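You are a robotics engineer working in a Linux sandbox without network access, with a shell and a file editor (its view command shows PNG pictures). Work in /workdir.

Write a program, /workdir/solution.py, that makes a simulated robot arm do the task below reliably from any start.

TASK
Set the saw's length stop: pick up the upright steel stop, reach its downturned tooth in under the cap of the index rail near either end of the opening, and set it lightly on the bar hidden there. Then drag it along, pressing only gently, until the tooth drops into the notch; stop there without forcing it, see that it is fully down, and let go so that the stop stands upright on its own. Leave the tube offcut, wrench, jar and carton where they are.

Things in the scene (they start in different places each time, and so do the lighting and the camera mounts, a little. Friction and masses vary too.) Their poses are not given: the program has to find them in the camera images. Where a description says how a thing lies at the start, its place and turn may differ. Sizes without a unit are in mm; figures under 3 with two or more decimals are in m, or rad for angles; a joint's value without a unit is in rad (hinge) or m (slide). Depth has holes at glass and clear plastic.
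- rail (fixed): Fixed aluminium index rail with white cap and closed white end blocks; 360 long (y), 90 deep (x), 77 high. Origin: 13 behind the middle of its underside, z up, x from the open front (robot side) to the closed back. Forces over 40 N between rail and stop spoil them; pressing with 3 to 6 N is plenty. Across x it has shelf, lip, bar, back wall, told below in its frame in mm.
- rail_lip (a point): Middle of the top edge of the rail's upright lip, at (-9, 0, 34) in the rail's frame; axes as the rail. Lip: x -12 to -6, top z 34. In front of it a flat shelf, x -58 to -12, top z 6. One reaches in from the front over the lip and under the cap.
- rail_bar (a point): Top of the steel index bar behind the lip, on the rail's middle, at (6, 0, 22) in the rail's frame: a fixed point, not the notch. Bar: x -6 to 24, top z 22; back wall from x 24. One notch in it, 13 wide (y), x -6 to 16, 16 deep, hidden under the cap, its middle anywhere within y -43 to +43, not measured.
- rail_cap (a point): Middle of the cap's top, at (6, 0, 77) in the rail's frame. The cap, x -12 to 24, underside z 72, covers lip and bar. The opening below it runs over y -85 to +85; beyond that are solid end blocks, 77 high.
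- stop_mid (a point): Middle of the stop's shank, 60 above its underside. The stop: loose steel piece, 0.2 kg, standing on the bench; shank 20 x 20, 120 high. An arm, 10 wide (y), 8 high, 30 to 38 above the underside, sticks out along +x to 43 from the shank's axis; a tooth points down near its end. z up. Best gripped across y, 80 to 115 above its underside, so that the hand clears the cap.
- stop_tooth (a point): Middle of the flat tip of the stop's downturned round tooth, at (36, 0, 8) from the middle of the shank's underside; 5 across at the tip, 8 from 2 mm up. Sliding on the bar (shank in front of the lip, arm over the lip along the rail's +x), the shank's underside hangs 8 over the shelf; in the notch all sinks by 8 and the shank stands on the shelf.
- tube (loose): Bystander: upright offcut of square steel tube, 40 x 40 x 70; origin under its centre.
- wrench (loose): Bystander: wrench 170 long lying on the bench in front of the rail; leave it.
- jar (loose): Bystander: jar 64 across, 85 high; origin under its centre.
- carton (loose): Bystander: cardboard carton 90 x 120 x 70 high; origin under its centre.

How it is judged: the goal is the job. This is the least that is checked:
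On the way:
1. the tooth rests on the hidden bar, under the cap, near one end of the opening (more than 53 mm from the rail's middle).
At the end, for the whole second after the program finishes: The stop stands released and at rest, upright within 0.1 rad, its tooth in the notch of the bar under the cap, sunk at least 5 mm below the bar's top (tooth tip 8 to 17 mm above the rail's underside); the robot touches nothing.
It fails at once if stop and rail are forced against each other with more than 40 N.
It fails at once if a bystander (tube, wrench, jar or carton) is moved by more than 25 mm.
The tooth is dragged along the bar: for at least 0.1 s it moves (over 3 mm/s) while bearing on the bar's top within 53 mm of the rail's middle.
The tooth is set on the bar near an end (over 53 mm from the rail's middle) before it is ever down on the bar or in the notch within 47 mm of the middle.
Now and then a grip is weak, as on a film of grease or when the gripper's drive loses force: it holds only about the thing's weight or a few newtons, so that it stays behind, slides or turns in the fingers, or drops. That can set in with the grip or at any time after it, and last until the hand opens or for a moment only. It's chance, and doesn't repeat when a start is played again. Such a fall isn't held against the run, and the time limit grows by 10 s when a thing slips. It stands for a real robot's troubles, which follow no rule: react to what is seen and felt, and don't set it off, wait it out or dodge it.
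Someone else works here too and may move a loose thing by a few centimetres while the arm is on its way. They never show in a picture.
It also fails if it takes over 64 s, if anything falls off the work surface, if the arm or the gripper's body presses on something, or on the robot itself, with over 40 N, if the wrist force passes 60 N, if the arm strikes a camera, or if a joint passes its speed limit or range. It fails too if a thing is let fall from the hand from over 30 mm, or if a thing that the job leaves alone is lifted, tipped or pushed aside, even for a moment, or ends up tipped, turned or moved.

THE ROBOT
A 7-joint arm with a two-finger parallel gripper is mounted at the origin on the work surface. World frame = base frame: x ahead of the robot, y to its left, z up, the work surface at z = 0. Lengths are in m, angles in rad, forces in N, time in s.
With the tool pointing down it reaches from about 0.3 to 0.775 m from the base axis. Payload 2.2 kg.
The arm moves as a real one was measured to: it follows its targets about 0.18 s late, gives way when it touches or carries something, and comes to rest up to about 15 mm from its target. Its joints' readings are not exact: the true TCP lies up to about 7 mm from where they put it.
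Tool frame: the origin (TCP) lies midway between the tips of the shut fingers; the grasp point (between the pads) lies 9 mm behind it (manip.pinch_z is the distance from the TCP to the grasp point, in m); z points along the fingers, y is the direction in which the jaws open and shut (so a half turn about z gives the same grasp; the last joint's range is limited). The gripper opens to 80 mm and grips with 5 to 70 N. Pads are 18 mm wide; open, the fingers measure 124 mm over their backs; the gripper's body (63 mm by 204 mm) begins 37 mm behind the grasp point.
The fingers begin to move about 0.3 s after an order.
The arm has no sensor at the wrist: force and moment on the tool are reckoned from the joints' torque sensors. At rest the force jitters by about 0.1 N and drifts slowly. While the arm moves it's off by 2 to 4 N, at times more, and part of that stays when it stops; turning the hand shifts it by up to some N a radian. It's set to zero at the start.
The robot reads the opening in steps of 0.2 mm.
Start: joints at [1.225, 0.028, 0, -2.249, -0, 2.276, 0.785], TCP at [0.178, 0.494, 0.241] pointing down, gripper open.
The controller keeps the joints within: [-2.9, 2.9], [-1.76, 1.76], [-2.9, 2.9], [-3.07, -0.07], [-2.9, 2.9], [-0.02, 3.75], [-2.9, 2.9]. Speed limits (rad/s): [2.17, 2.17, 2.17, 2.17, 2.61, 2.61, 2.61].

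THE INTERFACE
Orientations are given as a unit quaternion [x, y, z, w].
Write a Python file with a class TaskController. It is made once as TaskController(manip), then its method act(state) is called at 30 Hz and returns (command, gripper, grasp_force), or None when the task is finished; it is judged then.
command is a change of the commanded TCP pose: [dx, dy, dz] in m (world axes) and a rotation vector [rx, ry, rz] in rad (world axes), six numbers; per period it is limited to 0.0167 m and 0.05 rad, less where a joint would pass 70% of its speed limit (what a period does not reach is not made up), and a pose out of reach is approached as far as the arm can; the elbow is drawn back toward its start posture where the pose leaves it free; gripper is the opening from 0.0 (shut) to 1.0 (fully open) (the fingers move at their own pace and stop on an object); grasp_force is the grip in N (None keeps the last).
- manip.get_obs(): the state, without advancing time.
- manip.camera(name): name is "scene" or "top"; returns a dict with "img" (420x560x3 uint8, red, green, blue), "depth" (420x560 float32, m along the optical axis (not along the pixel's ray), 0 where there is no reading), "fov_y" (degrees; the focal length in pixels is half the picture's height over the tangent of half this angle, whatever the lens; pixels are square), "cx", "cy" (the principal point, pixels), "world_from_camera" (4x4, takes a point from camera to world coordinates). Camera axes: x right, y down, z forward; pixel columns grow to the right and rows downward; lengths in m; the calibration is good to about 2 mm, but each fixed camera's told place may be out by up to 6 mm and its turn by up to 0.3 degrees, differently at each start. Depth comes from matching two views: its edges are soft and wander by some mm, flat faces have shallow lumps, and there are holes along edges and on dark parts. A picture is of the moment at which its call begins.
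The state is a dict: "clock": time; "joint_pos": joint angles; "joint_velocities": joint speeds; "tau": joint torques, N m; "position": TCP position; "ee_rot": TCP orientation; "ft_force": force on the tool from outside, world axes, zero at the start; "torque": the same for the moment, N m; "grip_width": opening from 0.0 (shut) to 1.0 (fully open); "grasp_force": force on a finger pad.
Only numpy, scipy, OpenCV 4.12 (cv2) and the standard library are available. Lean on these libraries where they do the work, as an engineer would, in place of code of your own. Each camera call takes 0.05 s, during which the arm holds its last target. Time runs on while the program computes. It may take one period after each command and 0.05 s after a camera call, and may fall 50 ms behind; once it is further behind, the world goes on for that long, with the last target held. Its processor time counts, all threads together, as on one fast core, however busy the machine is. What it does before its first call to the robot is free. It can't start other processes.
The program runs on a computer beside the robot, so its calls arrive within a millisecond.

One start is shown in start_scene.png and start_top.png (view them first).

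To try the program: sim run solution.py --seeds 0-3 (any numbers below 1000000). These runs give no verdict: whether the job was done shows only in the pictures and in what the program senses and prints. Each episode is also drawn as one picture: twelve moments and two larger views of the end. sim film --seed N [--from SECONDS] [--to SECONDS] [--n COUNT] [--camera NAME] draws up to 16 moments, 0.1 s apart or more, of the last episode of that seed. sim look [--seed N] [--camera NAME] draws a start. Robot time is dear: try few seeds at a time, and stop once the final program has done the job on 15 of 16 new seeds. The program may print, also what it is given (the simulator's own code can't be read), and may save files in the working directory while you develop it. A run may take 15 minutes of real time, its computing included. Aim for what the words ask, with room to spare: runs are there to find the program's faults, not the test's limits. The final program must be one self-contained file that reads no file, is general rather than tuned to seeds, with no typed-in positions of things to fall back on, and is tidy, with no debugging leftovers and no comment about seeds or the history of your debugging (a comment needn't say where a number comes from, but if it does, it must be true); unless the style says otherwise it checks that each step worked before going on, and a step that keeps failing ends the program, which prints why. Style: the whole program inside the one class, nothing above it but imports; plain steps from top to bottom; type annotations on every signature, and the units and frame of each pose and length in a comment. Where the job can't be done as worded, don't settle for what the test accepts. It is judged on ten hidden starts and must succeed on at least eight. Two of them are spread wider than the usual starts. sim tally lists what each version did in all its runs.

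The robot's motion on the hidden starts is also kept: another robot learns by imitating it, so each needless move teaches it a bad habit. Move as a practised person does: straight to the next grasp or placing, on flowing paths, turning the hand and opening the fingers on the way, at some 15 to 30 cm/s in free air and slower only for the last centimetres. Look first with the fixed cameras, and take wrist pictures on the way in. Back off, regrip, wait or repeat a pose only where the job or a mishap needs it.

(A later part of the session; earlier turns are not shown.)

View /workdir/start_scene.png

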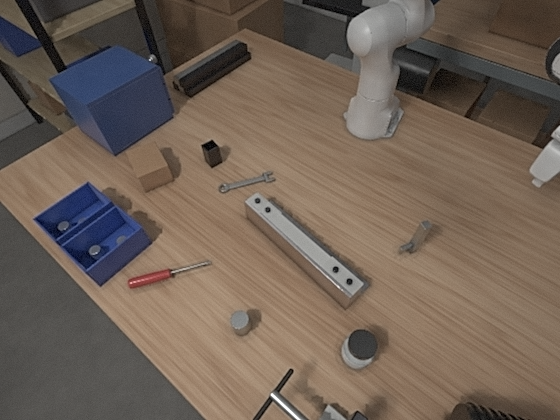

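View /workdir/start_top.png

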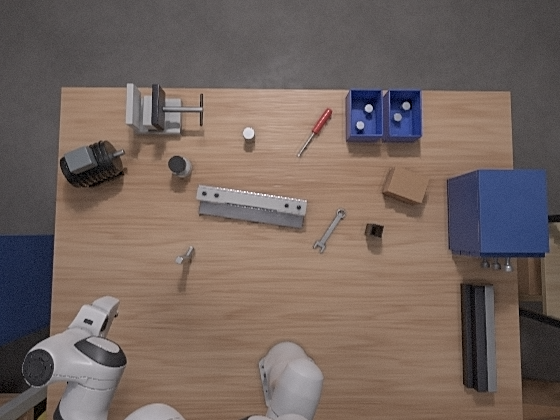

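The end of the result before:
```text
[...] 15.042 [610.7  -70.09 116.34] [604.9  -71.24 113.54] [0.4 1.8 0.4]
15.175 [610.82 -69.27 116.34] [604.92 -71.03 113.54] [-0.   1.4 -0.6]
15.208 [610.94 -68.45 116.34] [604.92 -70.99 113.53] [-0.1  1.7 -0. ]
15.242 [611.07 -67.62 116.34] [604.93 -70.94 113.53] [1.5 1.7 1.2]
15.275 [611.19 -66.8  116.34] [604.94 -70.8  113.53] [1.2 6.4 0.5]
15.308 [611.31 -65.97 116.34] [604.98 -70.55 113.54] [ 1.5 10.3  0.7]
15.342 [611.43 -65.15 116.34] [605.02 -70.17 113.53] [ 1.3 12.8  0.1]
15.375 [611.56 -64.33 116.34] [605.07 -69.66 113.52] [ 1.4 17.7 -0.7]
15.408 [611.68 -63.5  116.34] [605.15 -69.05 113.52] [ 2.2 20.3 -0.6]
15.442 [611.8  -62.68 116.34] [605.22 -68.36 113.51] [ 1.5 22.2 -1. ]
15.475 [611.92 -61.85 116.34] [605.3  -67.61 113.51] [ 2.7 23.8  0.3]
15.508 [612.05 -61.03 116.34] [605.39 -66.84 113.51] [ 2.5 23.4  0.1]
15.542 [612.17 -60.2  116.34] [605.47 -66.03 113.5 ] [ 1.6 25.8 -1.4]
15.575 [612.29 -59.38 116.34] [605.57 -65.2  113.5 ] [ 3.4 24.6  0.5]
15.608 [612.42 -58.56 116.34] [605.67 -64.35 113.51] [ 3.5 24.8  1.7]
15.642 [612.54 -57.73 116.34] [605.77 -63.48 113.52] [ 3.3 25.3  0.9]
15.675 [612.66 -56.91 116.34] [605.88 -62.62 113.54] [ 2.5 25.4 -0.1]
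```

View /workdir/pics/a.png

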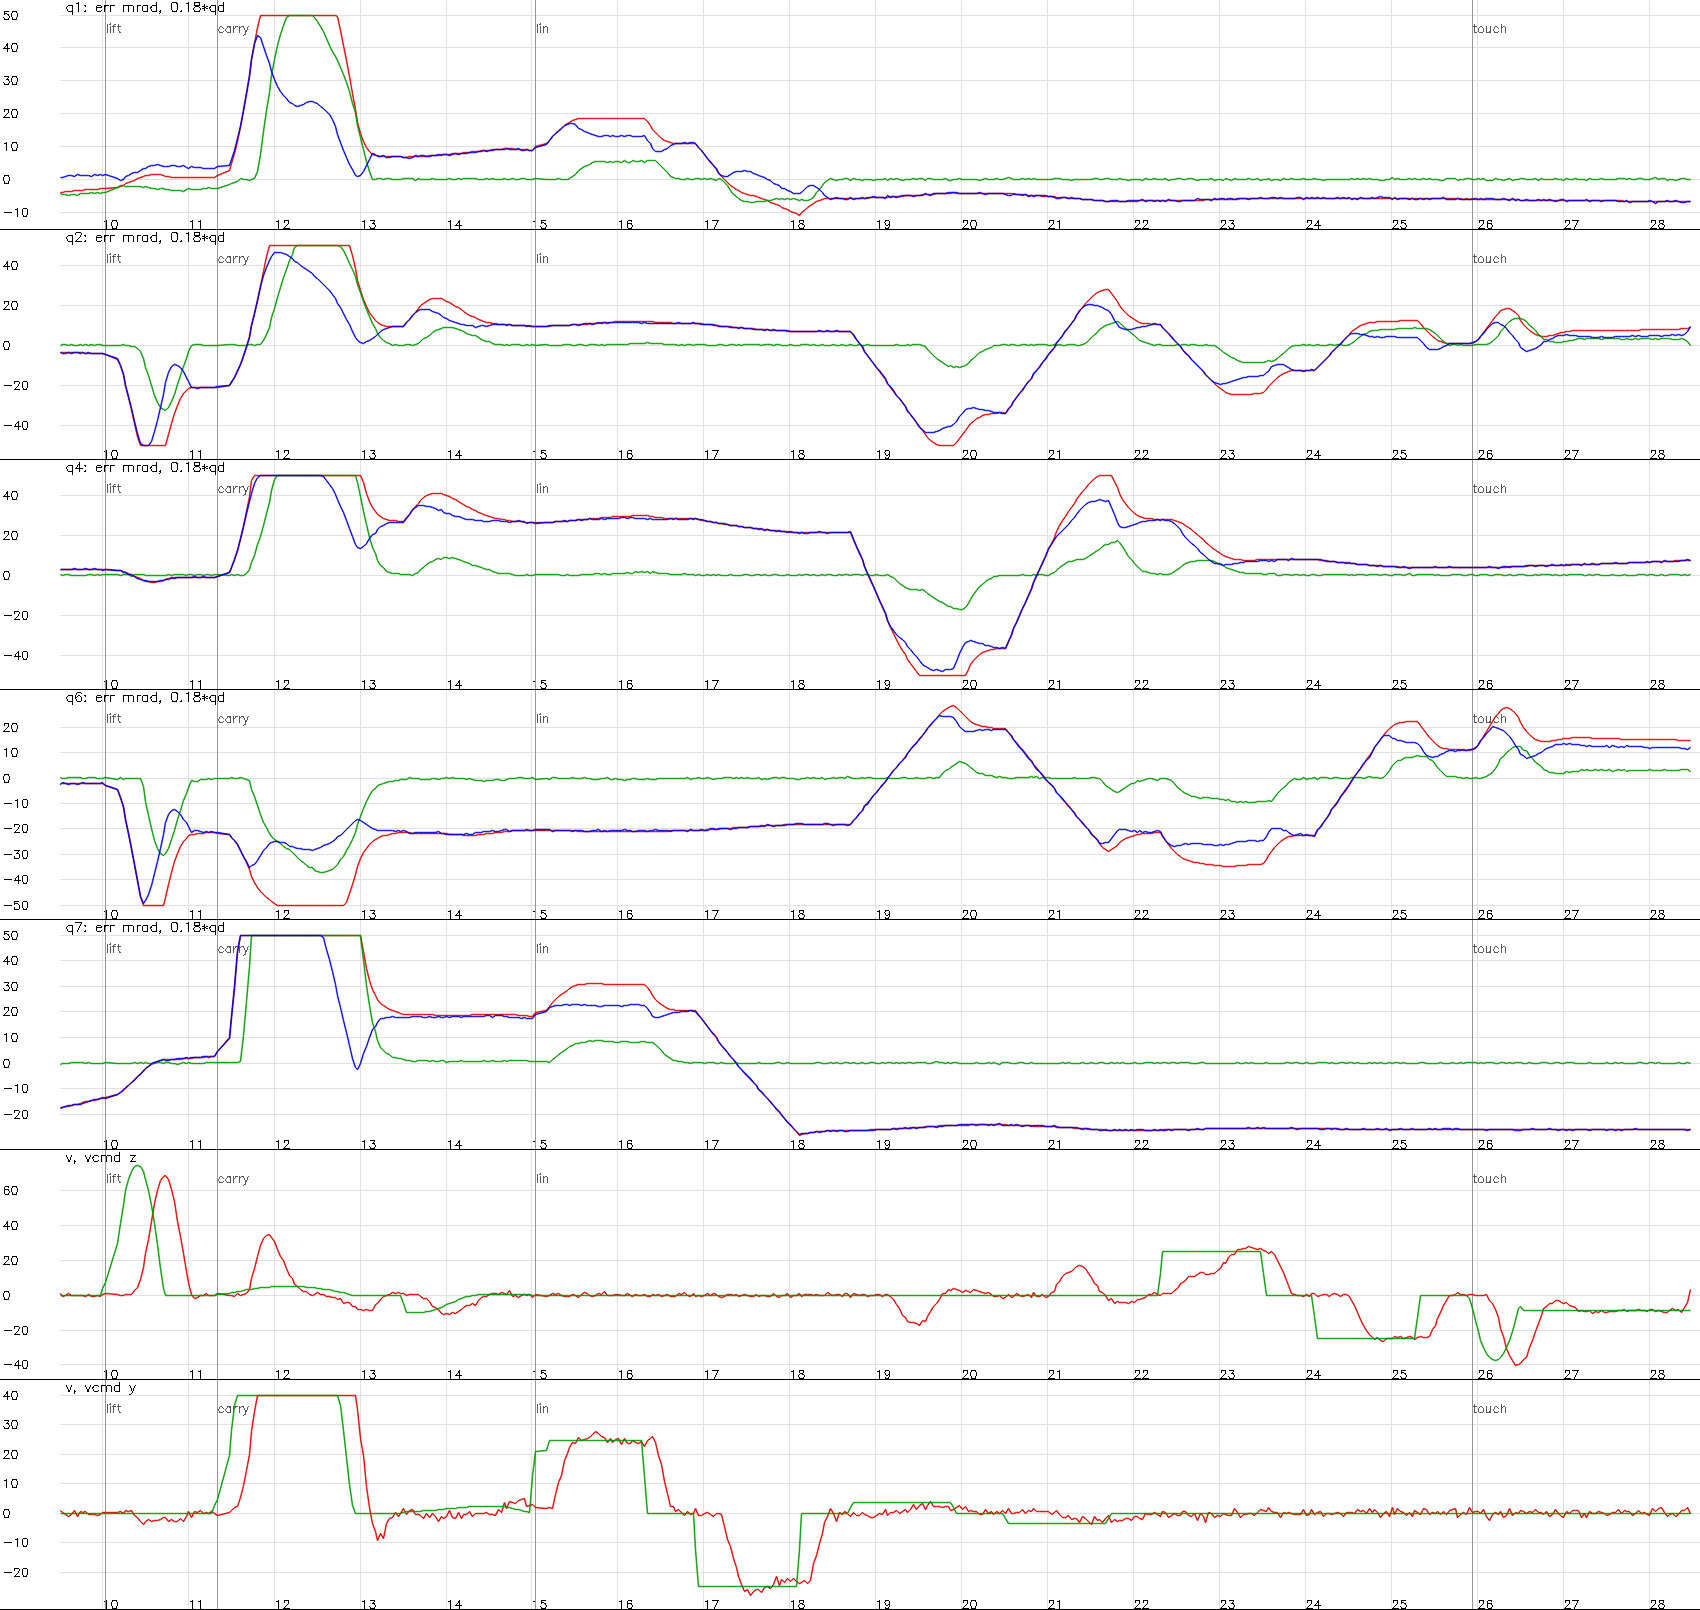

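```bash
cd /workdir; cat > dev/plant.py <<'E'
import numpy as np
from kin import *
from scipy.spatial.transform import Rotation as R
def mass(q):
    p,Rm,J,Z,O=fk(q); M=np.eye(7)*0.1
    C=[O[0],O[1]*.7+O[2]*.3,O[2]*.7+O[1]*.3,O[3]*.7+O[4]*.3,O[4]*.7+O[3]*.3,O[5]*.4+O[6]*.6,O[6]+Z[6]*.12]
    for i,m in enumerate([4.97,.65,3.23,3.59,1.23,1.67,1.6]):
        Jv=np.cross(Z,C[i]-O).T.copy(); Jv[:,i+1:]=0; Jw=Z.T.copy(); Jw[:,i+1:]=0; M+=m*Jv.T@Jv+0.01*Jw.T@Jw
    return M
KQ=np.array([40,30,50,25,35,25,10.]); DQ=np.array([4,6,5,5,3,2,1.])
class Plant:
    def __init__(s,q,th):
        s.q=q.copy(); s.v=np.zeros(7); s.th=th; s.f=q.copy(); s.z=np.zeros(7); s.prev=q.copy()
    def step(s,qc,dt,load=2.,ext=None):
        kx,dx,kq,dq,tau,ms=s.th[:6]; fr=s.th[6:13]; p,Rm,J,Z,O=fk(s.q); Jf=fk(s.q,.107)[2]; M=mass(s.q)*ms
        K=np.diag(KQ*kq)+Jf.T@np.diag([kx]*3+[15]*3)@Jf; D=np.diag(DQ*dq)+Jf.T@np.diag([dx]*3+[2]*3)@Jf
        n=max(1,int(round(dt/.0083))); h=dt/n; q0=s.q.copy()
        for i in range(n):
            s.f+=((qc if i>=1 else s.prev)-s.f)*(1-np.exp(-h/tau)); F=np.array([0,0,-load])
            A=M+h*D
            if ext: F=F+ext(p+J[:3]@(s.q-q0))
            b=M@s.v+h*(K@(s.f-s.q)+J[:3].T@F); Ai=np.linalg.inv(A); v=Ai@(b+s.z)
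            for it in range(6):
                for j in range(7):
                    z=min(max(s.z[j]-v[j]/Ai[j,j],-fr[j]*h),fr[j]*h); v+=Ai[:,j]*(z-s.z[j]); s.z[j]=z
            s.v=v; s.q=s.q+h*v
        s.prev=qc.copy()
E
cat > dev/v9.py <<'E'
import sys,os; os.environ['OMP_NUM_THREADS']='1'; sys.path.insert(0,'dev')
from percept import *; from plot import plot; from plant import *
from multiprocessing import Pool
log,pics,V,rail,T=pickle.load(open('data/ident.pkl','rb')); log=[l for l in log if 9.9<l['clock']<28.2]; A=lambda k:np.array([l[k] for l in log]); t=A('clock')
rot=(R.from_rotvec(np.outer(A('cyaw'),[0,0,1]))*R.from_rotvec([np.pi,0,0])*R.from_quat(A('ee_rot')).inv()).as_rotvec()
E=np.c_[A('cmd')-A('position'),rot]; Q=A('joint_pos'); QC=Q.copy()
for i in range(len(Q)):
    p0,R0,J,_,_=fk(Q[i]); Rt=R.from_rotvec(rot[i]).as_matrix()@R0
    for _ in range(3):
        p,Rm,J,_,_=fk(QC[i]); QC[i]+=np.linalg.pinv(J)@np.r_[p0+E[i,:3]-p,R.from_matrix(Rt@Rm.T).as_rotvec()]
def sim(th):
    P=Plant(Q[0],th); P.f=QC[0].copy(); out=[fk(P.q)[0]]; qs=[P.q]
    for i in range(len(t)-1): P.step(QC[i],t[i+1]-t[i]); out.append(fk(P.q)[0]); qs.append(P.q)
    return np.array(out),np.array(qs)
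th0=np.array([400,37,1,1,.03,1,.8,1,.6,1,.5,.4,.4]); POS=A('position')
def res(x):
    p,q=sim(th0*np.exp(x)); return np.r_[((p-POS)*1e3).ravel(),((q-Q)[:,[1,3,5,6]]*150).ravel(),x*2]
with Pool(4) as pool:
    def jac(x): r=pool.map(res,[x]+list(x+.05*np.eye(13))); return (np.array(r[1:])-r[0]).T/.05
    s=least_squares(res,np.zeros(13),jac,max_nfev=10)
th=th0*np.exp(s.x); print(np.round(th,3).tolist(),np.sqrt(np.mean(s.fun**2))); p,q=sim(th); np.save('data/th.npy',th)
plot(t,[('xyz'[j],np.clip(np.c_[POS[:,j]-A('cmd')[:,j],p[:,j]-A('cmd')[:,j]]*1e3,-25,25)) for j in range(3)],'pics/a.png',A('tag'))
E
time python3 dev/v9.py
```

View /workdir/pics/a.png

```text
[306.464, 21.865, 0.663, 0.812, 0.08, 0.712, 1.011, 0.837, 0.522, 0.692, 0.258, 0.327, 0.351] 0.7159311541455327

real	0m20.603s
user	0m57.094s
sys	0m0.172s
```

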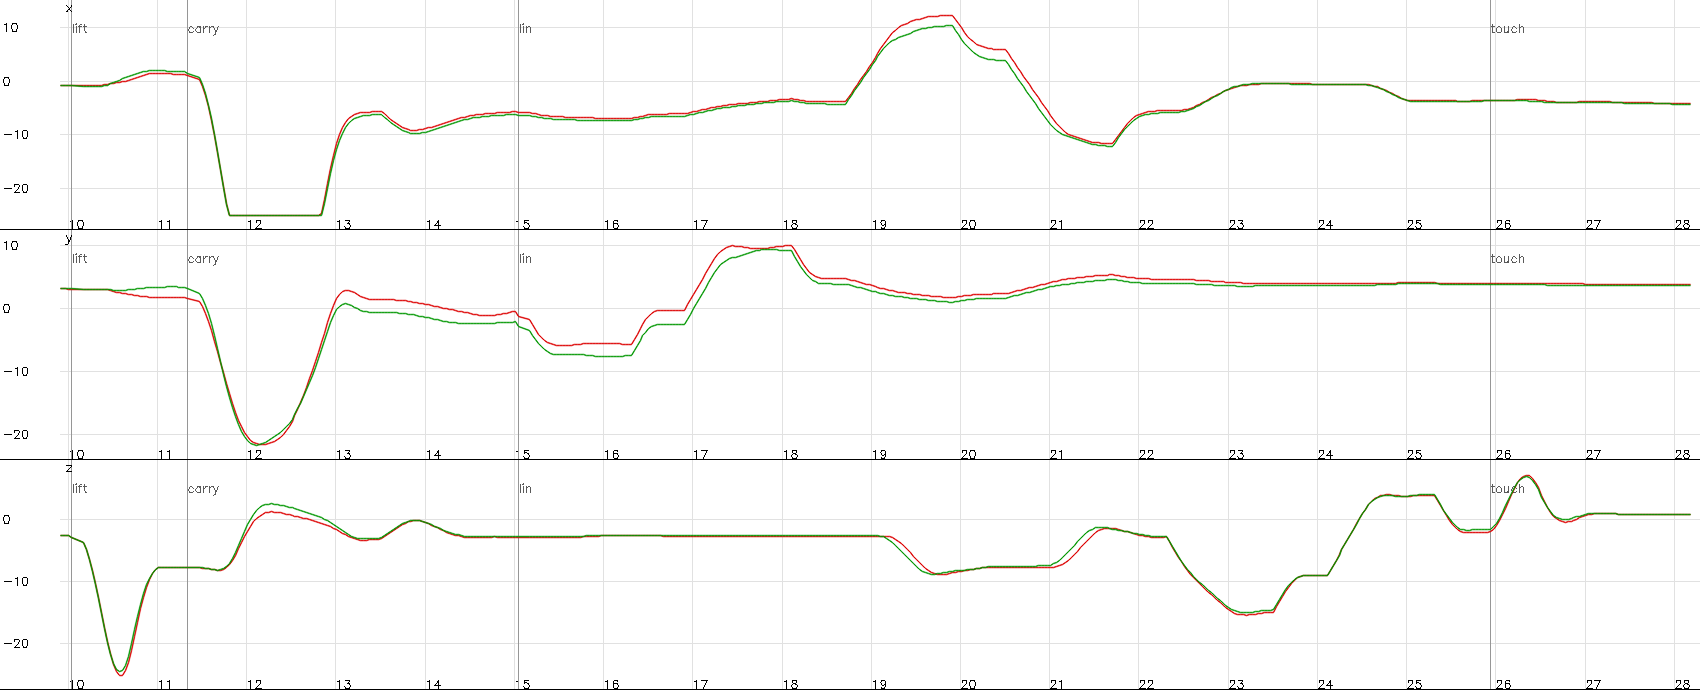

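```bash
cd /workdir; cat > dev/tune.py <<'E'
import sys,os; os.environ['OMP_NUM_THREADS']='1'; sys.path.insert(0,'dev')
import pickle; from plot import plot; from plant import *
from multiprocessing import Pool
import itertools
th=np.load('data/th.npy'); log=pickle.load(open('data/ident.pkl','rb'))[0]; q0=[l for l in log if l['clock']>9.9][0]['joint_pos']
def ik(q,p,Rt):
    q=q.copy()
    for _ in range(2):
        a,Rm,J,_,_=fk(q); q+=np.linalg.pinv(J)@np.r_[p-a,R.from_matrix(Rt@Rm.T).as_rotvec()]
    return q
def run(a,show=False):
    kp,kd,ki,var=a; t2=th.copy()
    if var: t2[5]*=1.4; t2[4]*=1.2; t2[6:]*=1.3
    P=Plant(q0,t2); p0,R0=fk(q0)[:2]; sm=lambda t,a,b:(lambda s:s*s*(3-2*s))(np.clip((t-a)/(b-a),0,1))
    ref=lambda t:p0+np.array([0,0,.03])*sm(t,0,.6)+np.array([.18,.12,0])*sm(t,.4,1.9)+np.array([.055,-.008,0])*sm(t,2.2,3.4)+np.array([0,0,-.012])*sm(t,3.6,4.2)+np.array([-.03,0.0,0])*sm(t,5,6)
    m1=p0.copy(); m2=p0.copy(); I=np.zeros(3); e0=np.zeros(3); qc=q0.copy(); L=[]
    for i in range(220):
        t=i/30; p=fk(P.q)[0]; e=m2-p; I+=ki*e/30; c=ref(t)+kp*e+kd*(e-e0)*30+I; e0=e
        m1+=(ref(t)-m1)*.31; m2+=(m1-m2)*.31
        qc=ik(qc,c,R0); P.step(qc,1/30); L.append(np.r_[e,c-ref(t)])
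    L=np.array(L)*1e3; t=np.arange(220)/30
    if show: return t,L
    return a,np.abs(L[66:108,2]).max(),np.abs(L[104:110,:3]).max(),np.abs(L[195:,:3]).max(),np.sqrt((np.diff(L[:,3:],2,axis=0)**2).mean())
if __name__=='__main__':
    with Pool(4) as pool:
        for r in pool.map(run,list(itertools.product([0,1,2,3],[0,.15,.3],[2.5,5],[0,1]))): print(r[0],np.round(r[1:],2))
    t,L=run((1.5,.2,4,0),True); t,L2=run((1.5,.2,4,1),True); plot(t,[('e',L[:,:3]),('corr',L[:,3:]),('e',L2[:,:3]),('corr',L2[:,3:])],'pics/a.png')
E
python3 dev/tune.py
```

View /workdir/pics/a.png

```text
(0, 0, 2.5, 0) [6.73 3.91 3.5  0.04]
(0, 0, 2.5, 1) [13.01  4.05  4.78  0.06]
(0, 0, 5, 0) [4.35 5.22 7.37 0.11]
(0, 0, 5, 1) [14.34 14.34  9.44  0.19]
(0, 0.15, 2.5, 0) [4.24 1.5  2.28 0.13]
(0, 0.15, 2.5, 1) [5.54 1.54 2.92 0.12]
(0, 0.15, 5, 0) [7.52 4.44 2.85 0.14]
(0, 0.15, 5, 1) [11.15  5.86  2.75  0.15]
(0, 0.3, 2.5, 0) [2.78 1.36 2.14 0.33]
(0, 0.3, 2.5, 1) [3.23 1.52 2.67 0.29]
(0, 0.3, 5, 0) [5.15 1.49 3.05 0.35]
(0, 0.3, 5, 1) [6.97 3.53 3.84 0.31]
(1, 0, 2.5, 0) [2.14 1.93 0.72 0.13]
(1, 0, 2.5, 1) [4.83 2.79 1.39 0.16]
(1, 0, 5, 0) [5.03 1.67 0.75 0.19]
(1, 0, 5, 1) [7.42 4.83 4.59 0.27]
(1, 0.15, 2.5, 0) [1.54 1.74 0.62 0.22]
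(1, 0.15, 2.5, 1) [1.9  2.4  0.81 0.22]
(1, 0.15, 5, 0) [1.79 1.9  0.98 0.24]
(1, 0.15, 5, 1) [3.74 2.5  1.33 0.24]
(1, 0.3, 2.5, 0) [1.11 1.44 0.94 0.49]
(1, 0.3, 2.5, 1) [1.36 1.98 1.2  0.44]
(1, 0.3, 5, 0) [1.85 1.48 0.96 0.5 ]
(1, 0.3, 5, 1) [2.44 1.91 1.18 0.47]
(2, 0, 2.5, 0) [2.36 1.5  1.23 0.51]
(2, 0, 2.5, 1) [4.6  4.53 1.8  0.6 ]
(2, 0, 5, 0) [3.8  2.65 2.01 0.8 ]
(2, 0, 5, 1) [7.58 8.09 3.87 1.04]
(2, 0.15, 2.5, 0) [0.82 1.18 1.22 0.44]
(2, 0.15, 2.5, 1) [1.04 1.77 1.04 0.45]
(2, 0.15, 5, 0) [1.03 1.28 0.15 0.47]
(2, 0.15, 5, 1) [1.45 1.91 0.69 0.5 ]
(2, 0.3, 2.5, 0) [0.68 1.01 1.27 0.86]
(2, 0.3, 2.5, 1) [0.87 1.42 1.6  0.8 ]
(2, 0.3, 5, 0) [0.85 1.15 0.17 0.88]
(2, 0.3, 5, 1) [1.37 1.45 0.15 0.84]
(3, 0, 2.5, 0) [  14.4   136.37 1129.87 1768.17]
(3, 0, 2.5, 1) [  84.74 1067.61 1377.89 1625.74]
(3, 0, 5, 0) [ 501.36  558.09 1311.7  1774.09]
(3, 0, 5, 1) [ 651.45 1126.76 1201.53 1907.16]
(3, 0.15, 2.5, 0) [0.92 0.81 1.07 1.15]
(3, 0.15, 2.5, 1) [2.22 2.08 0.97 1.26]
(3, 0.15, 5, 0) [1.1  0.98 0.14 1.32]
(3, 0.15, 5, 1) [3.36 3.36 2.47 1.54]
(3, 0.3, 2.5, 0) [1.15 0.73 1.11 2.17]
(3, 0.3, 2.5, 1) [1.54 1.09 1.44 1.84]
(3, 0.3, 5, 0) [1.25 0.81 0.1  2.33]
(3, 0.3, 5, 1) [1.78 1.05 0.14 1.99]
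```

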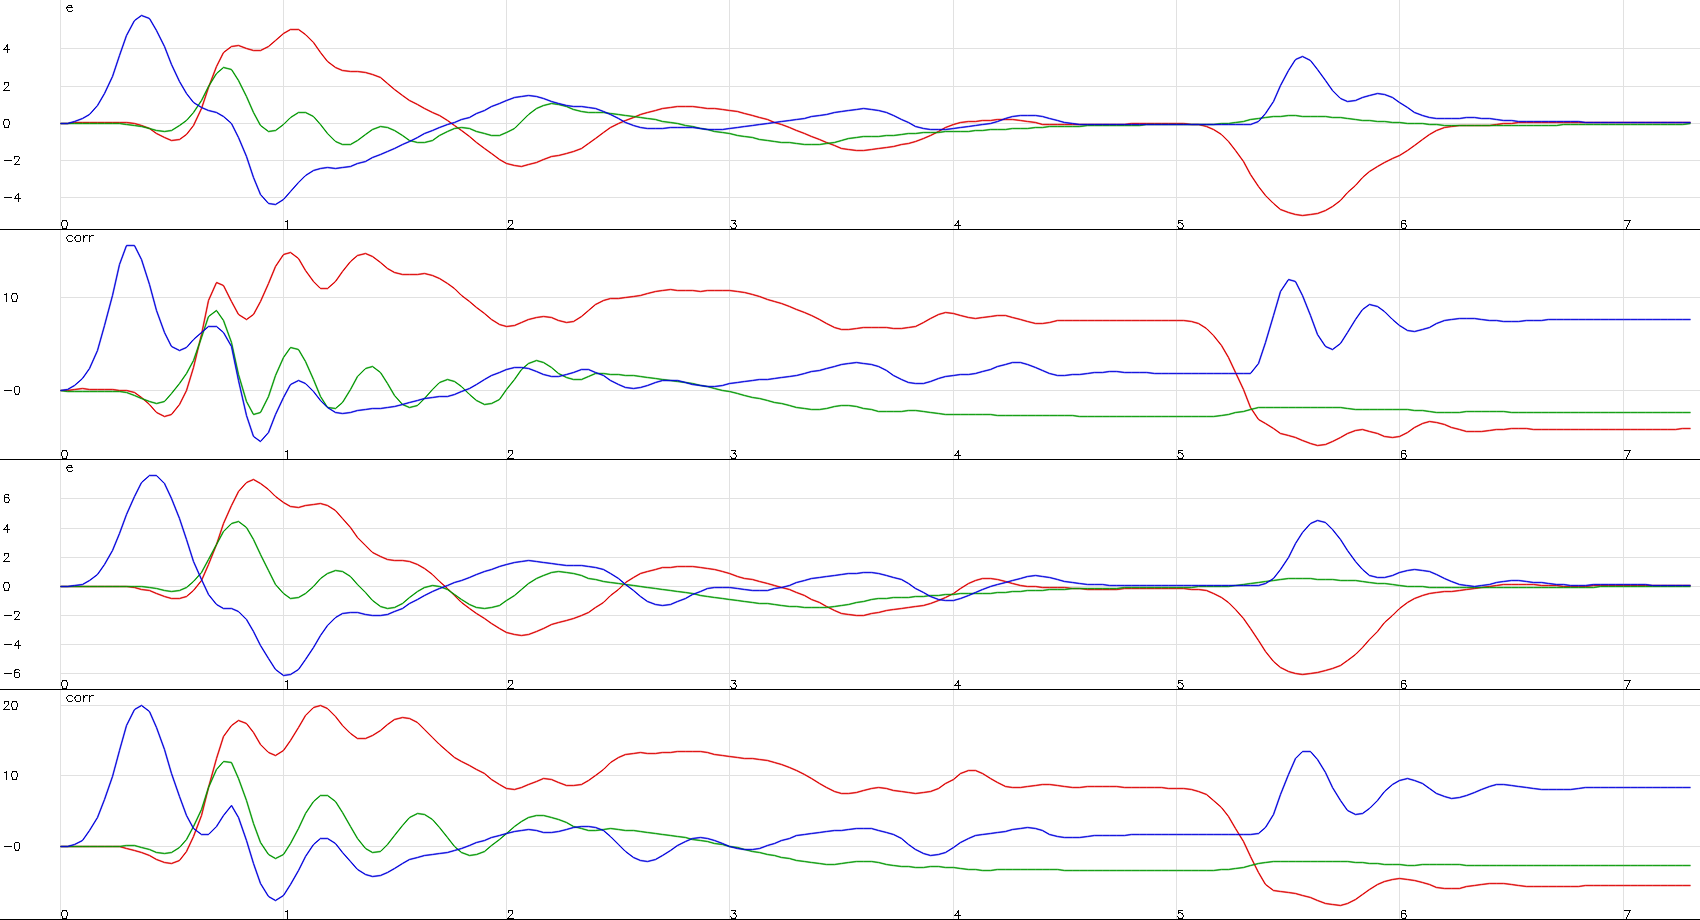

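```bash
cd /workdir; cat > solution.py <<'E'
from itertools import product
from typing import Any, Callable, Generator, Optional, Sequence

import cv2
import numpy as np
from scipy import ndimage
from scipy.optimize import least_squares
from scipy.spatial.transform import Rotation


class TaskController:
    """Sets the saw's length stop in the hidden notch of the index rail."""

    Steps = Generator[None, None, Any]

    STOP = np.array([[[-10, -10, 0], [10, 10, 120]], [[10, -5, 30], [43, 5, 38]],
                     [[32.5, -3.5, 8], [39.5, 3.5, 30]]]) / 1000
    RAIL = np.array([[[-58, -180, 0], [-12, 180, 6]], [[-12, -85, 0], [32, 85, 77]],
                     [[-15, -180, 0], [32, -85, 77]], [[-15, 85, 0], [32, 180, 77]]]) / 1000
    SCREWS = np.array([[6, y, 80] for y in (-155, -115, 115, 155)]) / 1000
    TOOTH = np.array([0.036, 0.0, 0.008])
    GRIP_HEIGHT = 0.093
    UP = np.array([0.0, 0.0, 1.0])

    def __init__(self, manip: Any) -> None:
        self.manip = manip
        self.opening = 1.0
        self.cameras: dict[str, dict] = {}
        self.edges = self.edge_samples()
        self.random = np.random.default_rng(0)
        self.steps = self.job()

    def act(self, state: dict) -> Optional[tuple[np.ndarray, float, float]]:
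        self.state = state
        try:
            next(self.steps)
        except StopIteration:
            return None
        return self.servo(), self.opening, 70.0

    def note(self, tag: str, *values: Any) -> None:
        pass

    # ---------------------------------------------------------------- the job

    def job(self) -> Steps:
        self.survey()
        self.start_servo()
        stop = self.find_stop()
        self.note("found", stop)
        side = 1.0 if (np.linalg.inv(self.rail) @ stop)[1, 3] > 0 else -1.0
        yield from self.pick(stop)
        yield from self.carry(side)
        yield from self.reach_in(side)
        yield from self.set_down()
        yield from self.drag(side)
        yield from self.release()

    def pick(self, stop: np.ndarray) -> Steps:
        self.note("pick")
        flip, turn, self.carry_turn = self.choose_turns(stop)
        grip = self.pose([0, 0, self.GRIP_HEIGHT - self.manip.pinch_z], [0, 0, flip]) @ np.diag([1, -1, -1, 1])
        self.opening = 0.8
        self.move(self.shifted(stop @ grip, 0.07 * self.UP), 0.32, turn)
        while self.time_left() > 0.25:
            yield from self.wait(min(0.3, self.time_left() - 0.24))
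            if self.time_left() < 1.0:
                seen = self.track_stop(stop)
                self.note("track", seen)
                if seen is not None:
                    stop = seen
                    self.move(self.shifted(stop @ grip, 0.07 * self.UP), 0.32, counted=False)
        self.note("down")
        self.move(stop @ grip, 0.18)
        yield from self.finish(0.1)
        self.opening = 0.0
        self.note("close")
        yield from self.until(lambda: self.state["grasp_force"] > 20, 1.5)
        yield from self.wait(0.1)
        self.held = np.linalg.inv(self.hand()) @ stop
        self.held[:3, :3] = grip[:3, :3].T
        self.note("gripped", self.held.copy(), self.state["grip_width"] * 80)

    def hand_for(self, tooth: Sequence[float]) -> np.ndarray:
        return self.rail @ self.pose(np.asarray(tooth) - self.TOOTH) @ np.linalg.inv(self.held)

    def tooth(self) -> np.ndarray:
        return self.apply(np.linalg.inv(self.rail) @ self.hand() @ self.held, self.TOOTH)

    def carry(self, side: float) -> Steps:
        self.note("carry")
        self.tip = self.apply(self.held, self.TOOTH)
        self.move(self.shifted(self.goal, 0.030 * self.UP), 0.12)
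        yield from self.finish(-0.1)
        self.move(self.hand_for([-0.055, side * 0.066, 0.038]), 0.25, self.carry_turn)
        yield from self.finish(0.0)
        self.note("look")
        view = self.look("scene")
        stop, misfit = self.fit_stop([view], self.hand() @ self.held, [0.005, 0.005, 0.002, 0.02, 0.02, 0.03],
                                     self.state["position"][2] - 0.005)
        self.note("held", stop, misfit, self.apply(np.linalg.inv(self.rail) @ stop, self.TOOTH), self.tooth())
        shift = self.apply(stop, self.TOOTH) - self.apply(self.hand() @ self.held, self.TOOTH)
        self.held[:3, 3] += (shift * [1, 1, 0]) @ self.hand()[:3, :3]

    def reach_in(self, side: float) -> Steps:
        self.note("in")
        self.move(self.hand_for([0.005, side * 0.066, 0.038]), 0.05)
        yield from self.finish(0.0)

    def set_down(self) -> Steps:
        self.note("set")
        self.move(self.shifted(self.goal, -0.040 * self.UP), 0.02, ramp=0.15)
        yield from self.until(lambda: self.tooth()[2] < 0.030, 1.5)
        self.soft = True
        lead = self.error[2]
        yield from self.until(lambda: lead - self.error[2] > 0.004, 1.5)
        self.halt()
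        self.note("pressed", self.tooth())

    def drag(self, side: float) -> Steps:
        self.note("drag")
        goal = self.hand_for([0.005, -side * 0.060, 0])
        goal[2, 3] = self.goal[2, 3]
        self.move(goal, 0.025, ramp=0.2)
        level = self.tooth()[2]
        yield from self.until(lambda: self.tooth()[2] < level - 0.003, self.time_left())
        self.note("drop", self.tooth(), level)
        self.halt()
        self.move(self.shifted(self.goal, -0.005 * self.UP), 0.03, ramp=0.1)
        yield from self.wait(0.7)
        self.note("sunk", self.tooth(), level - self.tooth()[2])

    def release(self) -> Steps:
        self.note("open")
        self.opening = 0.6
        self.relax()
        yield from self.until(lambda: self.state["grip_width"] > 0.45, 1.5)
        self.note("away")
        self.move(self.shifted(self.goal, 0.08 * self.UP), 0.2)
        yield from self.finish(-0.2)
        self.move(self.shifted(self.goal, -0.06 * self.rail[:3, 0]), 0.2)
        yield from self.finish(0.2)
        self.look("scene")
        self.look("top")

    def choose_turns(self, stop: np.ndarray) -> tuple[float, float, float]:
        def bearing(point: np.ndarray) -> float:
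            return float(np.arctan2(point[1], point[0]))

        start = bearing(self.goal[:3, 3]) + np.pi / 4 - self.state["joint_pos"][6]
        start += (bearing(self.goal[:3, 0]) - start + np.pi) % (2 * np.pi) - np.pi
        options = []
        for flip, a, b in product((0.0, np.pi), (-1, 0, 1), (-1, 0, 1)):
            at_stop = bearing(stop[:3, 0]) + flip + 2 * np.pi * a
            at_rail = bearing(self.rail[:3, 0]) + flip + 2 * np.pi * b
            wrist = max(abs(bearing(stop[:3, 3]) + np.pi / 4 - at_stop),
                        abs(bearing(self.rail[:3, 3]) + np.pi / 4 - at_rail) + 0.12)
            cost = abs(at_stop - start) + abs(at_rail - at_stop) + 100 * max(wrist - 2.7, 0)
            options.append((cost, flip, at_stop - start, at_rail - at_stop))
        return min(options)[1:]

    # ---------------------------------------------------------------- moving

    def start_servo(self) -> None:
        self.goal = self.hand()
        self.origin, self.planned, self.commanded = self.hand(), self.hand(), self.hand()
        self.lagged = [self.hand(), self.hand()]
        self.strokes: list[dict] = []
        self.error, self.trim, self.correction = np.zeros(6), np.zeros(6), np.zeros(6)
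        self.tip = np.zeros(3)
        self.soft = False
        self.time = 0.0
        self.clock = None

    def move(self, goal: np.ndarray, speed: float, turn: Optional[float] = None, ramp: float = 0.45,
             counted: bool = True) -> None:
        step = self.difference(goal, self.goal)
        if turn is not None:
            step[3:] = turn * self.UP
        cruise = max(np.linalg.norm(step[:3]) / speed, np.linalg.norm(step[3:]) / 1.25, ramp / 2)
        self.strokes.append({"step": step, "start": self.time, "cruise": cruise, "ramp": min(ramp, cruise), "counted": counted})
        self.goal = self.moved(self.goal, step)

    def halt(self) -> None:
        self.strokes, self.origin, self.goal = [], self.planned.copy(), self.planned.copy()

    def relax(self) -> None:
        self.planned = self.hand()
        self.lagged = [self.hand(), self.hand()]
        self.error = np.zeros(6)
        self.trim = np.zeros(6)
        self.soft = False
        self.halt()

    def time_left(self) -> float:
        return max([s["start"] + s["cruise"] + s["ramp"] - self.time for s in self.strokes if s["counted"]], default=0.0)

    def wait(self, seconds: float) -> Steps:
        yield from self.until(lambda: False, seconds)

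    def finish(self, extra: float) -> Steps:
        yield from self.wait(self.time_left() + extra)

    def until(self, done: Callable[[], bool], seconds: float) -> Steps:
        end = self.time + seconds
        while self.time < end:
            yield
            if done():
                return True
        return False

    def servo(self) -> np.ndarray:
        self.state = self.manip.get_obs()
        elapsed = max(self.state["clock"] - self.clock, 0.01) if self.clock else 1 / 30
        self.clock = self.state["clock"]
        for _ in range(max(1, min(round(elapsed * 60), 30))):
            for i, source in enumerate((self.planned, self.lagged[0])):
                self.lagged[i] = self.moved(self.lagged[i], 0.17 * self.difference(source, self.lagged[i]))
        self.time += min(elapsed, 0.05)
        self.planned = self.origin
        for s in self.strokes:
            t = self.time - s["start"]
            rise = np.clip([t, t - s["cruise"]], 0, None) / s["ramp"]
            area = np.where(rise < 1, rise ** 3 - rise ** 4 / 2, rise - 0.5) * s["ramp"]
            self.planned = self.moved(self.planned, s["step"] * (area[0] - area[1]) / s["cruise"])
        if self.time_left() < -1 and False:
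            self.halt()
        hand = self.hand()
        error = self.difference(self.lagged[1], hand)
        error[:3] = self.apply(self.lagged[1], self.tip) - self.apply(hand, self.tip)
        active = np.array([1, 1, not self.soft, 1, 1, 1], bool)
        self.trim += active * error * np.repeat([3.0, 2.0], 3) * min(elapsed, 0.1)
        correction = self.trim + np.repeat([1.2, 0.5], 3) * error + np.repeat([0.12, 0], 3) * (error - self.error) / elapsed
        self.correction = np.where(active, correction, self.correction)
        self.error = error
        command = self.difference(self.moved(self.planned, self.correction), self.commanded)
        command[:3] /= max(1.0, np.linalg.norm(command[:3]) / 0.0166)
        command[3:] /= max(1.0, np.linalg.norm(command[3:]) / 0.0499)
        self.commanded = self.moved(self.commanded, command)
        return command

    # ---------------------------------------------------------------- seeing

    def survey(self) -> None:
        rails = {}
        for name in ("scene", "top"):
            shot = self.manip.camera(name)
            rows, columns = np.indices(shot["depth"].shape, np.float32)
            focal = len(rows) / 2 / np.tan(np.radians(shot["fov_y"]) / 2)
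            camera = {"pose": np.array(shot["world_from_camera"]), "focal": focal, "scale": 1.0,
                      "centre": np.array([shot["cx"], shot["cy"]]),
                      "rays": np.dstack([(columns - shot["cx"]) / focal, (rows - shot["cy"]) / focal,
                                         np.ones_like(rows)]).astype(np.float32)}
            self.cameras[name] = camera
            camera["first"] = shot
            self.level(camera, shot["depth"])
            rails[name] = self.find_rail(camera, shot)
        self.rail = self.moved(rails["top"], self.difference(rails["scene"], rails["top"]) / 2)
        for name, camera in self.cameras.items():
            camera["pose"] = self.rail @ np.linalg.inv(rails[name]) @ camera["pose"]
        self.first = [self.view(camera, camera.pop("first")) for camera in self.cameras.values()]
        self.state = self.manip.get_obs()

    def level(self, camera: dict, depth: np.ndarray) -> None:
        pose = camera["pose"]
        points = (camera["rays"][::4, ::4] * depth[::4, ::4, None]).reshape(-1, 3) @ pose[:3, :3].T
        terms = np.column_stack([points[:, :2], np.ones(len(points))])
        plane = np.array([0, 0, -pose[2, 3]])
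        for band in (0.03, 0.012, 0.007, 0.006):
            near = abs(points[:, 2] - terms @ plane) < band
            plane = np.linalg.lstsq(terms[near], points[near, 2], rcond=None)[0]
        camera["pose"] = self.moved(pose, np.array([0, 0, 0, -plane[1], plane[0], 0]))
        camera["scale"] = -pose[2, 3] / plane[2]

    def find_rail(self, camera: dict, shot: dict) -> np.ndarray:
        grey = cv2.cvtColor(shot["img"], cv2.COLOR_RGB2GRAY).astype(np.float32) + 1
        dark = 1 - grey / cv2.morphologyEx(grey, cv2.MORPH_CLOSE, np.ones((11, 11)))
        height = self.view(camera, shot)["height"]
        labels = ndimage.label(cv2.dilate(np.uint8(dark > 0.45), np.ones((2, 2))))[0]
        spots = []
        for index, box in enumerate(ndimage.find_objects(labels), 1):
            if 8 <= np.count_nonzero(labels[box] == index) <= 100:
                box = tuple(slice(max(s.start - 1, 0), s.stop + 1) for s in box)
                if np.mean(abs(height[box] - 0.078) < 0.012) > 0.3:
                    row, column = ndimage.center_of_mass(np.clip(dark[box] - 0.2, 0, 0.35))
                    spots.append([column + box[1].start, row + box[0].start])
        points = self.unproject(camera, np.reshape(spots, (-1, 2)), self.SCREWS[0, 2])
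        along = self.SCREWS[:, 1]
        best, heads = 0.004, None
        for a, b in product(points, points):
            if b[1] > a[1] and abs(np.linalg.norm(b - a) - np.ptp(along)) < 0.008:
                expected = a + np.outer((along - along[0]) / np.ptp(along), b - a)
                gaps = np.linalg.norm(expected[:, None] - points, axis=2)
                if gaps.min(1).max() < best:
                    best, heads = gaps.min(1).max(), points[gaps.argmin(1)]
        if heads is None:
            raise RuntimeError("the rail was not found")
        axis = along @ heads / (along @ along)
        eye = camera["pose"][:3, 3].copy()
        middle = eye + (heads.mean(0) - eye) / np.linalg.norm(axis)
        rise = self.SCREWS[0, 2] - middle[2]
        camera["pose"][2, 3] += rise
        camera["scale"] *= 1 + rise / eye[2]
        return self.pose(middle + rise * self.UP, [0, 0, np.arctan2(-axis[0], axis[1])]) @ self.pose(-self.SCREWS.mean(0))

    def look(self, name: str) -> dict:
        self.state = self.manip.get_obs()
        return self.view(self.cameras[name], self.manip.camera(name))

    def view(self, camera: dict, shot: dict) -> dict:
        depth = shot["depth"] * np.float32(camera["scale"])
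        height = camera["rays"] @ camera["pose"][2, :3].astype(np.float32) * depth + np.float32(camera["pose"][2, 3])
        return dict(camera, image=shot["img"], depth=depth, height=np.where(depth > 0, height, np.float32(-1)))

    def find_stop(self) -> np.ndarray:
        options = []
        for view in self.first:
            labels = ndimage.label(cv2.dilate(np.uint8(view["height"] > 0.06), np.ones((3, 3))))[0]
            for index, box in enumerate(ndimage.find_objects(labels), 1):
                blob = (labels[box] == index) & (view["height"][box] > 0.06)
                if not 8 <= blob.sum() <= 500:
                    continue
                points = self.apply(view["pose"], view["rays"][box][blob] * view["depth"][box][blob, None])
                top = points[points[:, 2] > points[:, 2].max() - 0.02].mean(0)
                if 0.088 < top[2] < 0.135 and 0.25 < np.hypot(*top[:2]) < 0.8 and all(
                        np.hypot(*(top[:2] - other[:2, 3])) > 0.03 for other, _ in options):
                    guesses = [self.pose([*top[:2], 0], [0, 0, yaw]) for yaw in np.arange(0, 6.2, np.pi / 8)]
                    options.append(self.fit_stop(self.first, guesses, [0.01, 0.01, 0, 0, 0, 0.3], 0.14))
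        self.note("options", [(o[:2, 3].round(3), round(m, 2)) for o, m in options])
        if not options:
            raise RuntimeError("the stop was not found")
        return min(options, key=lambda option: option[1])[0]

    def track_stop(self, stop: np.ndarray) -> Optional[np.ndarray]:
        view = self.look("scene")
        grid = np.arange(-0.048, 0.049, 0.012)
        guesses = [self.shifted(stop, [x, y, 0]) for x, y in product(grid, grid) if np.hypot(x, y) < 0.055]
        seen, misfit = self.fit_stop([view], guesses, [0.008, 0.008, 0, 0, 0, 0.2], 0.135)
        self.note("misfit", misfit)
        return seen if misfit < 0.5 else None

    def fit_stop(self, views: list[dict], guesses: Any, spread: Sequence[float], ceiling: float) -> tuple[np.ndarray, float]:
        guesses = np.reshape(guesses, (-1, 4, 4))
        corners = np.array(list(product((-0.02, 0.05), (-0.02, 0.02), (-0.01, 0.125))))
        extent = np.concatenate([self.apply(guess, corners) for guess in guesses])
        patches = [self.patch(view, extent, ceiling) for view in views]

        def mismatch(stop: Optional[np.ndarray]) -> np.ndarray:
            parts = []
            for p in patches:
                depth = p["empty"] if stop is None else self.render(p, stop, self.STOP, p["empty"])
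                parts.append((cv2.GaussianBlur(depth, (9, 9), 1.4) - p["depth"])[p["usable"]])
            return np.arcsinh(np.concatenate(parts) / 0.012)

        spread = np.array(spread)
        free = np.diag(spread)[spread > 0]
        guess = min(guesses, key=lambda pose: np.square(mismatch(pose)).sum())

        def residuals(x: np.ndarray) -> np.ndarray:
            return np.concatenate([mismatch(self.moved(guess, x @ free)), x])

        def slopes(x: np.ndarray) -> np.ndarray:
            here = residuals(x)
            sizes = np.minimum(np.repeat([0.001, 0.03], 3)[spread > 0] / spread[spread > 0], 1)
            return np.column_stack([(residuals(x + step) - here) / step.sum() for step in np.diag(sizes)])

        x = least_squares(residuals, np.zeros(len(free)), slopes, max_nfev=7, ftol=1e-3).x
        stop = self.moved(guess, x @ free)
        left, absent = mismatch(stop), mismatch(None)
        shown = abs(left - absent) > 0.3
        misfit = np.square(left[shown]).sum() / np.square(absent[shown]).sum() if shown.sum() > 25 else np.inf
        self.note("depthfit", stop, misfit, shown.sum())
        return self.fit_edges(patches, stop, np.minimum(spread, np.repeat([0.0025, 0.08], 3))), float(misfit)

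    def patch(self, view: dict, extent: np.ndarray, ceiling: float) -> dict:
        pixels = self.project(view, extent)
        size = np.array(view["depth"].shape[::-1])
        low = np.clip(pixels.min(0) - 4, 0, size - 10).astype(int)
        high = np.clip(pixels.max(0) + 5, low + 10, size).astype(int)
        box = np.s_[low[1]:high[1], low[0]:high[0]]
        rays = view["rays"][box] @ view["pose"][:3, :3].T.astype(np.float32)
        grey = np.log(view["image"][box].mean(2, dtype=np.float32) + 10)
        patch = dict(view, centre=view["centre"] - low, depth=view["depth"][box],
                     rays=np.ascontiguousarray(rays.transpose(2, 0, 1)),
                     slope=np.dstack(np.gradient(cv2.GaussianBlur(grey, (0, 0), 0.6))[::-1]))
        patch["clear"] = cv2.dilate(np.uint8(view["height"][box] > ceiling), np.ones((7, 7))) == 0
        patch["usable"] = patch["clear"] & (patch["depth"] > 0)
        patch["empty"] = self.render(patch, self.rail, self.RAIL, np.float32(-view["pose"][2, 3]) / rays[..., 2])
        return patch

    def render(self, patch: dict, pose: np.ndarray, boxes: np.ndarray, behind: np.ndarray) -> np.ndarray:
        eye = (patch["pose"][:3, 3] - pose[:3, 3]) @ pose[:3, :3]
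        inverse = 1 / (pose[:3, :3].T.astype(np.float32) @ patch["rays"].reshape(3, -1) + np.float32(1e-9))
        depth = behind.ravel()
        for low, high in (boxes - eye).astype(np.float32):
            a, b = low[:, None] * inverse, high[:, None] * inverse
            enter, leave = np.minimum(a, b).max(0), np.maximum(a, b).min(0)
            depth = depth + np.clip(0.5 + (leave - enter) * 120, 0, 1) * np.minimum(enter - depth, 0)
        return depth.reshape(behind.shape)

    def edge_samples(self) -> np.ndarray:
        pieces = []
        for box, axis, a, b in product(self.STOP, range(3), (0, 1), (0, 1)):
            ends = box.copy()
            ends[:, axis - 1], ends[:, axis - 2] = box[a, axis - 1], box[b, axis - 2]
            length = ends[1, axis] - ends[0, axis]
            if length > 0.009:
                count = 3 * max(1, round(length / 0.016))
                pieces.append(ends[0] + np.outer((np.arange(count) + 0.5) / count, ends[1] - ends[0]))
        return np.concatenate(pieces).reshape(-1, 3, 3)

    def fit_edges(self, patches: list[dict], stop: np.ndarray, spread: np.ndarray) -> np.ndarray:
        visible = []
        for p in patches:
            points = self.apply(stop, self.edges)
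            sight = dict(p, rays=(points - p["pose"][:3, 3]).transpose(2, 0, 1))
            reach = self.render(sight, stop, self.STOP + [[0.001], [-0.001]], np.ones(points.shape[:2]))
            reach = self.render(sight, self.rail, self.RAIL, reach)
            pixels = self.project(p, points)
            clear = ndimage.map_coordinates(p["clear"], pixels.T[::-1], order=0).T
            keep = ((reach > 0.997) & clear).all(1)
            if keep.any():
                visible.append((p, self.edges[keep], (pixels[keep, 2] - pixels[keep, 0])[:, ::-1] * [-1, 1]))
        mean, width = np.zeros(6), np.ones(6)
        for _ in range(5):
            tries = mean + width * self.random.standard_normal((200, 6))
            turns = Rotation.from_rotvec(tries[:, 3:] * spread[3:]).as_matrix() @ stop[:3, :3]
            places = stop[:3, 3] + tries[:, None, :3] * spread[:3]
            score = -0.5 * np.square(tries[:, spread > 0]).sum(1)
            for p, edges, normals in visible:
                pixels = self.project(p, edges.reshape(-1, 3) @ turns.transpose(0, 2, 1) + places).astype(np.float32)
                slope = cv2.remap(p["slope"], pixels, None, cv2.INTER_CUBIC).reshape(len(tries), -1, 3, 2).mean(2)
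                lengths = np.linalg.norm(normals, axis=1)
                score += 0.55 * np.log1p(abs((slope * normals).sum(2)) / lengths / 0.04) @ lengths
            best = tries[np.argsort(-score)[:20]]
            mean, width = best.mean(0), 1.2 * best.std(0)
        return self.moved(stop, mean * spread)

    # ---------------------------------------------------------------- geometry

    def hand(self) -> np.ndarray:
        return self.pose(self.state["position"], Rotation.from_quat(self.state["ee_rot"]).as_rotvec())

    @staticmethod
    def pose(place: Sequence[float], turn: Sequence[float] = (0, 0, 0)) -> np.ndarray:
        pose = np.eye(4)
        pose[:3, :3], pose[:3, 3] = cv2.Rodrigues(np.array(turn, float))[0], place
        return pose

    def moved(self, pose: np.ndarray, step: np.ndarray) -> np.ndarray:
        result = self.pose(pose[:3, 3] + step[:3], step[3:])
        result[:3, :3] = result[:3, :3] @ pose[:3, :3]
        return result

    def shifted(self, pose: np.ndarray, shift: Sequence[float]) -> np.ndarray:
        return self.pose(shift) @ pose

    @staticmethod
    def difference(to: np.ndarray, start: np.ndarray) -> np.ndarray:
        return np.concatenate([to[:3, 3] - start[:3, 3], Rotation.from_matrix(to[:3, :3] @ start[:3, :3].T).as_rotvec()])

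    @staticmethod
    def apply(pose: np.ndarray, points: np.ndarray) -> np.ndarray:
        return points @ pose[:3, :3].T + pose[:3, 3]

    @staticmethod
    def project(camera: dict, points: np.ndarray) -> np.ndarray:
        local = (points - camera["pose"][:3, 3]) @ camera["pose"][:3, :3]
        return local[..., :2] / local[..., 2:] * camera["focal"] + camera["centre"]

    @staticmethod
    def unproject(camera: dict, pixels: np.ndarray, height: float) -> np.ndarray:
        rays = np.column_stack([(pixels - camera["centre"]) / camera["focal"], np.ones(len(pixels))]) @ camera["pose"][:3, :3].T
        return camera["pose"][:3, 3] + rays * (height - camera["pose"][2, 3]) / rays[:, 2:]
E
cat > dev/off1.py <<'E'
import os; os.environ['OMP_NUM_THREADS']='1'; os.environ['OPENBLAS_NUM_THREADS']='1'
import sys,time; sys.path[:0]=['dev','.']
from util import *; import solution
cv2.setNumThreads(1); np.set_printoptions(suppress=True,precision=3)
class M:
    pinch_z=.0088
    def __init__(s,d): s.d=d; s.i=0
    def camera(s,n): return s.d[n][s.i]
    def get_obs(s): return s.d['state']
f=lambda T:(np.round(T[:3,3]*1e3,1),round(np.degrees(np.arctan2(T[1,0],T[0,0])),1))
for k in range(8):
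    m=M(load(k)); c=solution.TaskController(m); c.note=lambda t,*v: print('   ',t,*[f(x) if getattr(x,'shape',0)==(4,4) else x for x in v])
    t=time.time(); c.survey(); t1=time.time(); s=c.find_stop(); t2=time.time(); m.i=1; s2=c.track_stop(c.shifted(s,[.02,-.025,0])); t3=time.time()
    print(k,f(c.rail),f(s),f(s2),'%.3f %.3f %.3f'%(t1-t,t2-t1,t3-t2))
E
python3 dev/off1.py
```

```text
    depthfit (array([ 424.9, -178.8,    0. ]), np.float64(-115.1)) 0.20099968 500
    options [(array([ 0.423, -0.183]), 0.2)]
    depthfit (array([ 423.3, -180.2,    0. ]), np.float64(-124.4)) 0.09362635 330
    misfit 0.09362635016441345
0 (array([698.4, -18.6,   0. ]), np.float64(-8.5)) (array([ 423.1, -182.6,    0. ]), np.float64(-124.1)) (array([ 423.2, -182.1,    0. ]), np.float64(-127.6)) 0.028 0.032 0.024
    depthfit (array([423.5, 309.8,   0. ]), np.float64(-62.1)) 0.10613721 773
    options [(array([0.423, 0.309]), 0.11)]
    depthfit (array([421.9, 309.4,   0. ]), np.float64(-60.3)) 0.08295378 595
    misfit 0.08295378088951111
1 (array([664.2, -61.9,   0. ]), np.float64(-10.2)) (array([422.5, 309.4,   0. ]), np.float64(-58.4)) (array([423.1, 308.7,   0. ]), np.float64(-59.8)) 0.023 0.039 0.029
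    depthfit (array([368.1, 337.5,   0. ]), np.float64(81.6)) 0.058799896 729
    options [(array([0.365, 0.336]), 0.06)]
    depthfit (array([365.9, 337.4,   0. ]), np.float64(80.8)) 0.04876893 598
    misfit 0.04876893013715744
2 (array([654. ,  54.4,   0. ]), np.float64(1.7)) (array([364.9, 335.9,   0. ]), np.float64(86.8)) (array([364.7, 336. ,   0. ]), np.float64(86.0)) 0.023 0.036 0.032
    depthfit (array([ 496.3, -211.2,    0. ]), np.float64(-73.5)) 0.08892651 617
    options [(array([ 0.498, -0.21 ]), 0.09)]
    depthfit (array([ 497.5, -211.9,    0. ]), np.float64(-71.7)) 0.049638968 490
    misfit 0.04963896796107292
3 (array([676.7, 110.4,   0. ]), np.float64(9.2)) (array([ 498. , -210.4,    0. ]), np.float64(-79.2)) (array([ 497.8, -212.4,    0. ]), np.float64(-73.9)) 0.016 0.035 0.027
    depthfit (array([478.9, 231.7,   0. ]), np.float64(71.5)) 0.04419346 692
    options [(array([0.479, 0.23 ]), 0.04)]
    depthfit (array([478.1, 231.4,   0. ]), np.float64(73.3)) 0.033600293 576
    misfit 0.03360029309988022
4 (array([587.4, -15.9,   0. ]), np.float64(-4.5)) (array([478.8, 230.2,   0. ]), np.float64(74.0)) (array([479.3, 230.2,   0. ]), np.float64(75.0)) 0.022 0.035 0.032
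    depthfit (array([ 361.9, -347.5,    0. ]), np.float64(147.8)) 0.17246345 689
    options [(array([ 0.363, -0.349]), 0.17)]
    depthfit (array([ 364.2, -345. ,    0. ]), np.float64(144.1)) 0.09268281 442
    misfit 0.09268280863761902
5 (array([638. , 119.2,   0. ]), np.float64(-5.7)) (array([ 363.2, -349.2,    0. ]), np.float64(146.9)) (array([ 362.2, -349.5,    0. ]), np.float64(145.7)) 0.020 0.031 0.030
    depthfit (array([373.5, 334.6,   0. ]), np.float64(131.6)) 0.084123015 850
    options [(array([0.373, 0.333]), 0.08)]
    depthfit (array([374.4, 334.9,   0. ]), np.float64(131.4)) 0.03729835 592
    misfit 0.037298351526260376
6 (array([582. ,  -8.4,   0. ]), np.float64(-8.7)) (array([372.8, 332.9,   0. ]), np.float64(134.1)) (array([372.9, 332.9,   0. ]), np.float64(134.8)) 0.022 0.033 0.031
    depthfit (array([ 400. , -357.2,    0. ]), np.float64(147.2)) 0.16797547 670
    options [(array([ 0.401, -0.359]), 0.17)]
    depthfit (array([ 402.2, -355. ,    0. ]), np.float64(147.1)) 0.062526435 412
    misfit 0.06252643465995789
7 (array([530.1,  76. ,   0. ]), np.float64(-2.5)) (array([ 400.8, -358.9,    0. ]), np.float64(144.9)) (array([ 401.6, -358.5,    0. ]), np.float64(144.8)) 0.022 0.033 0.029
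```

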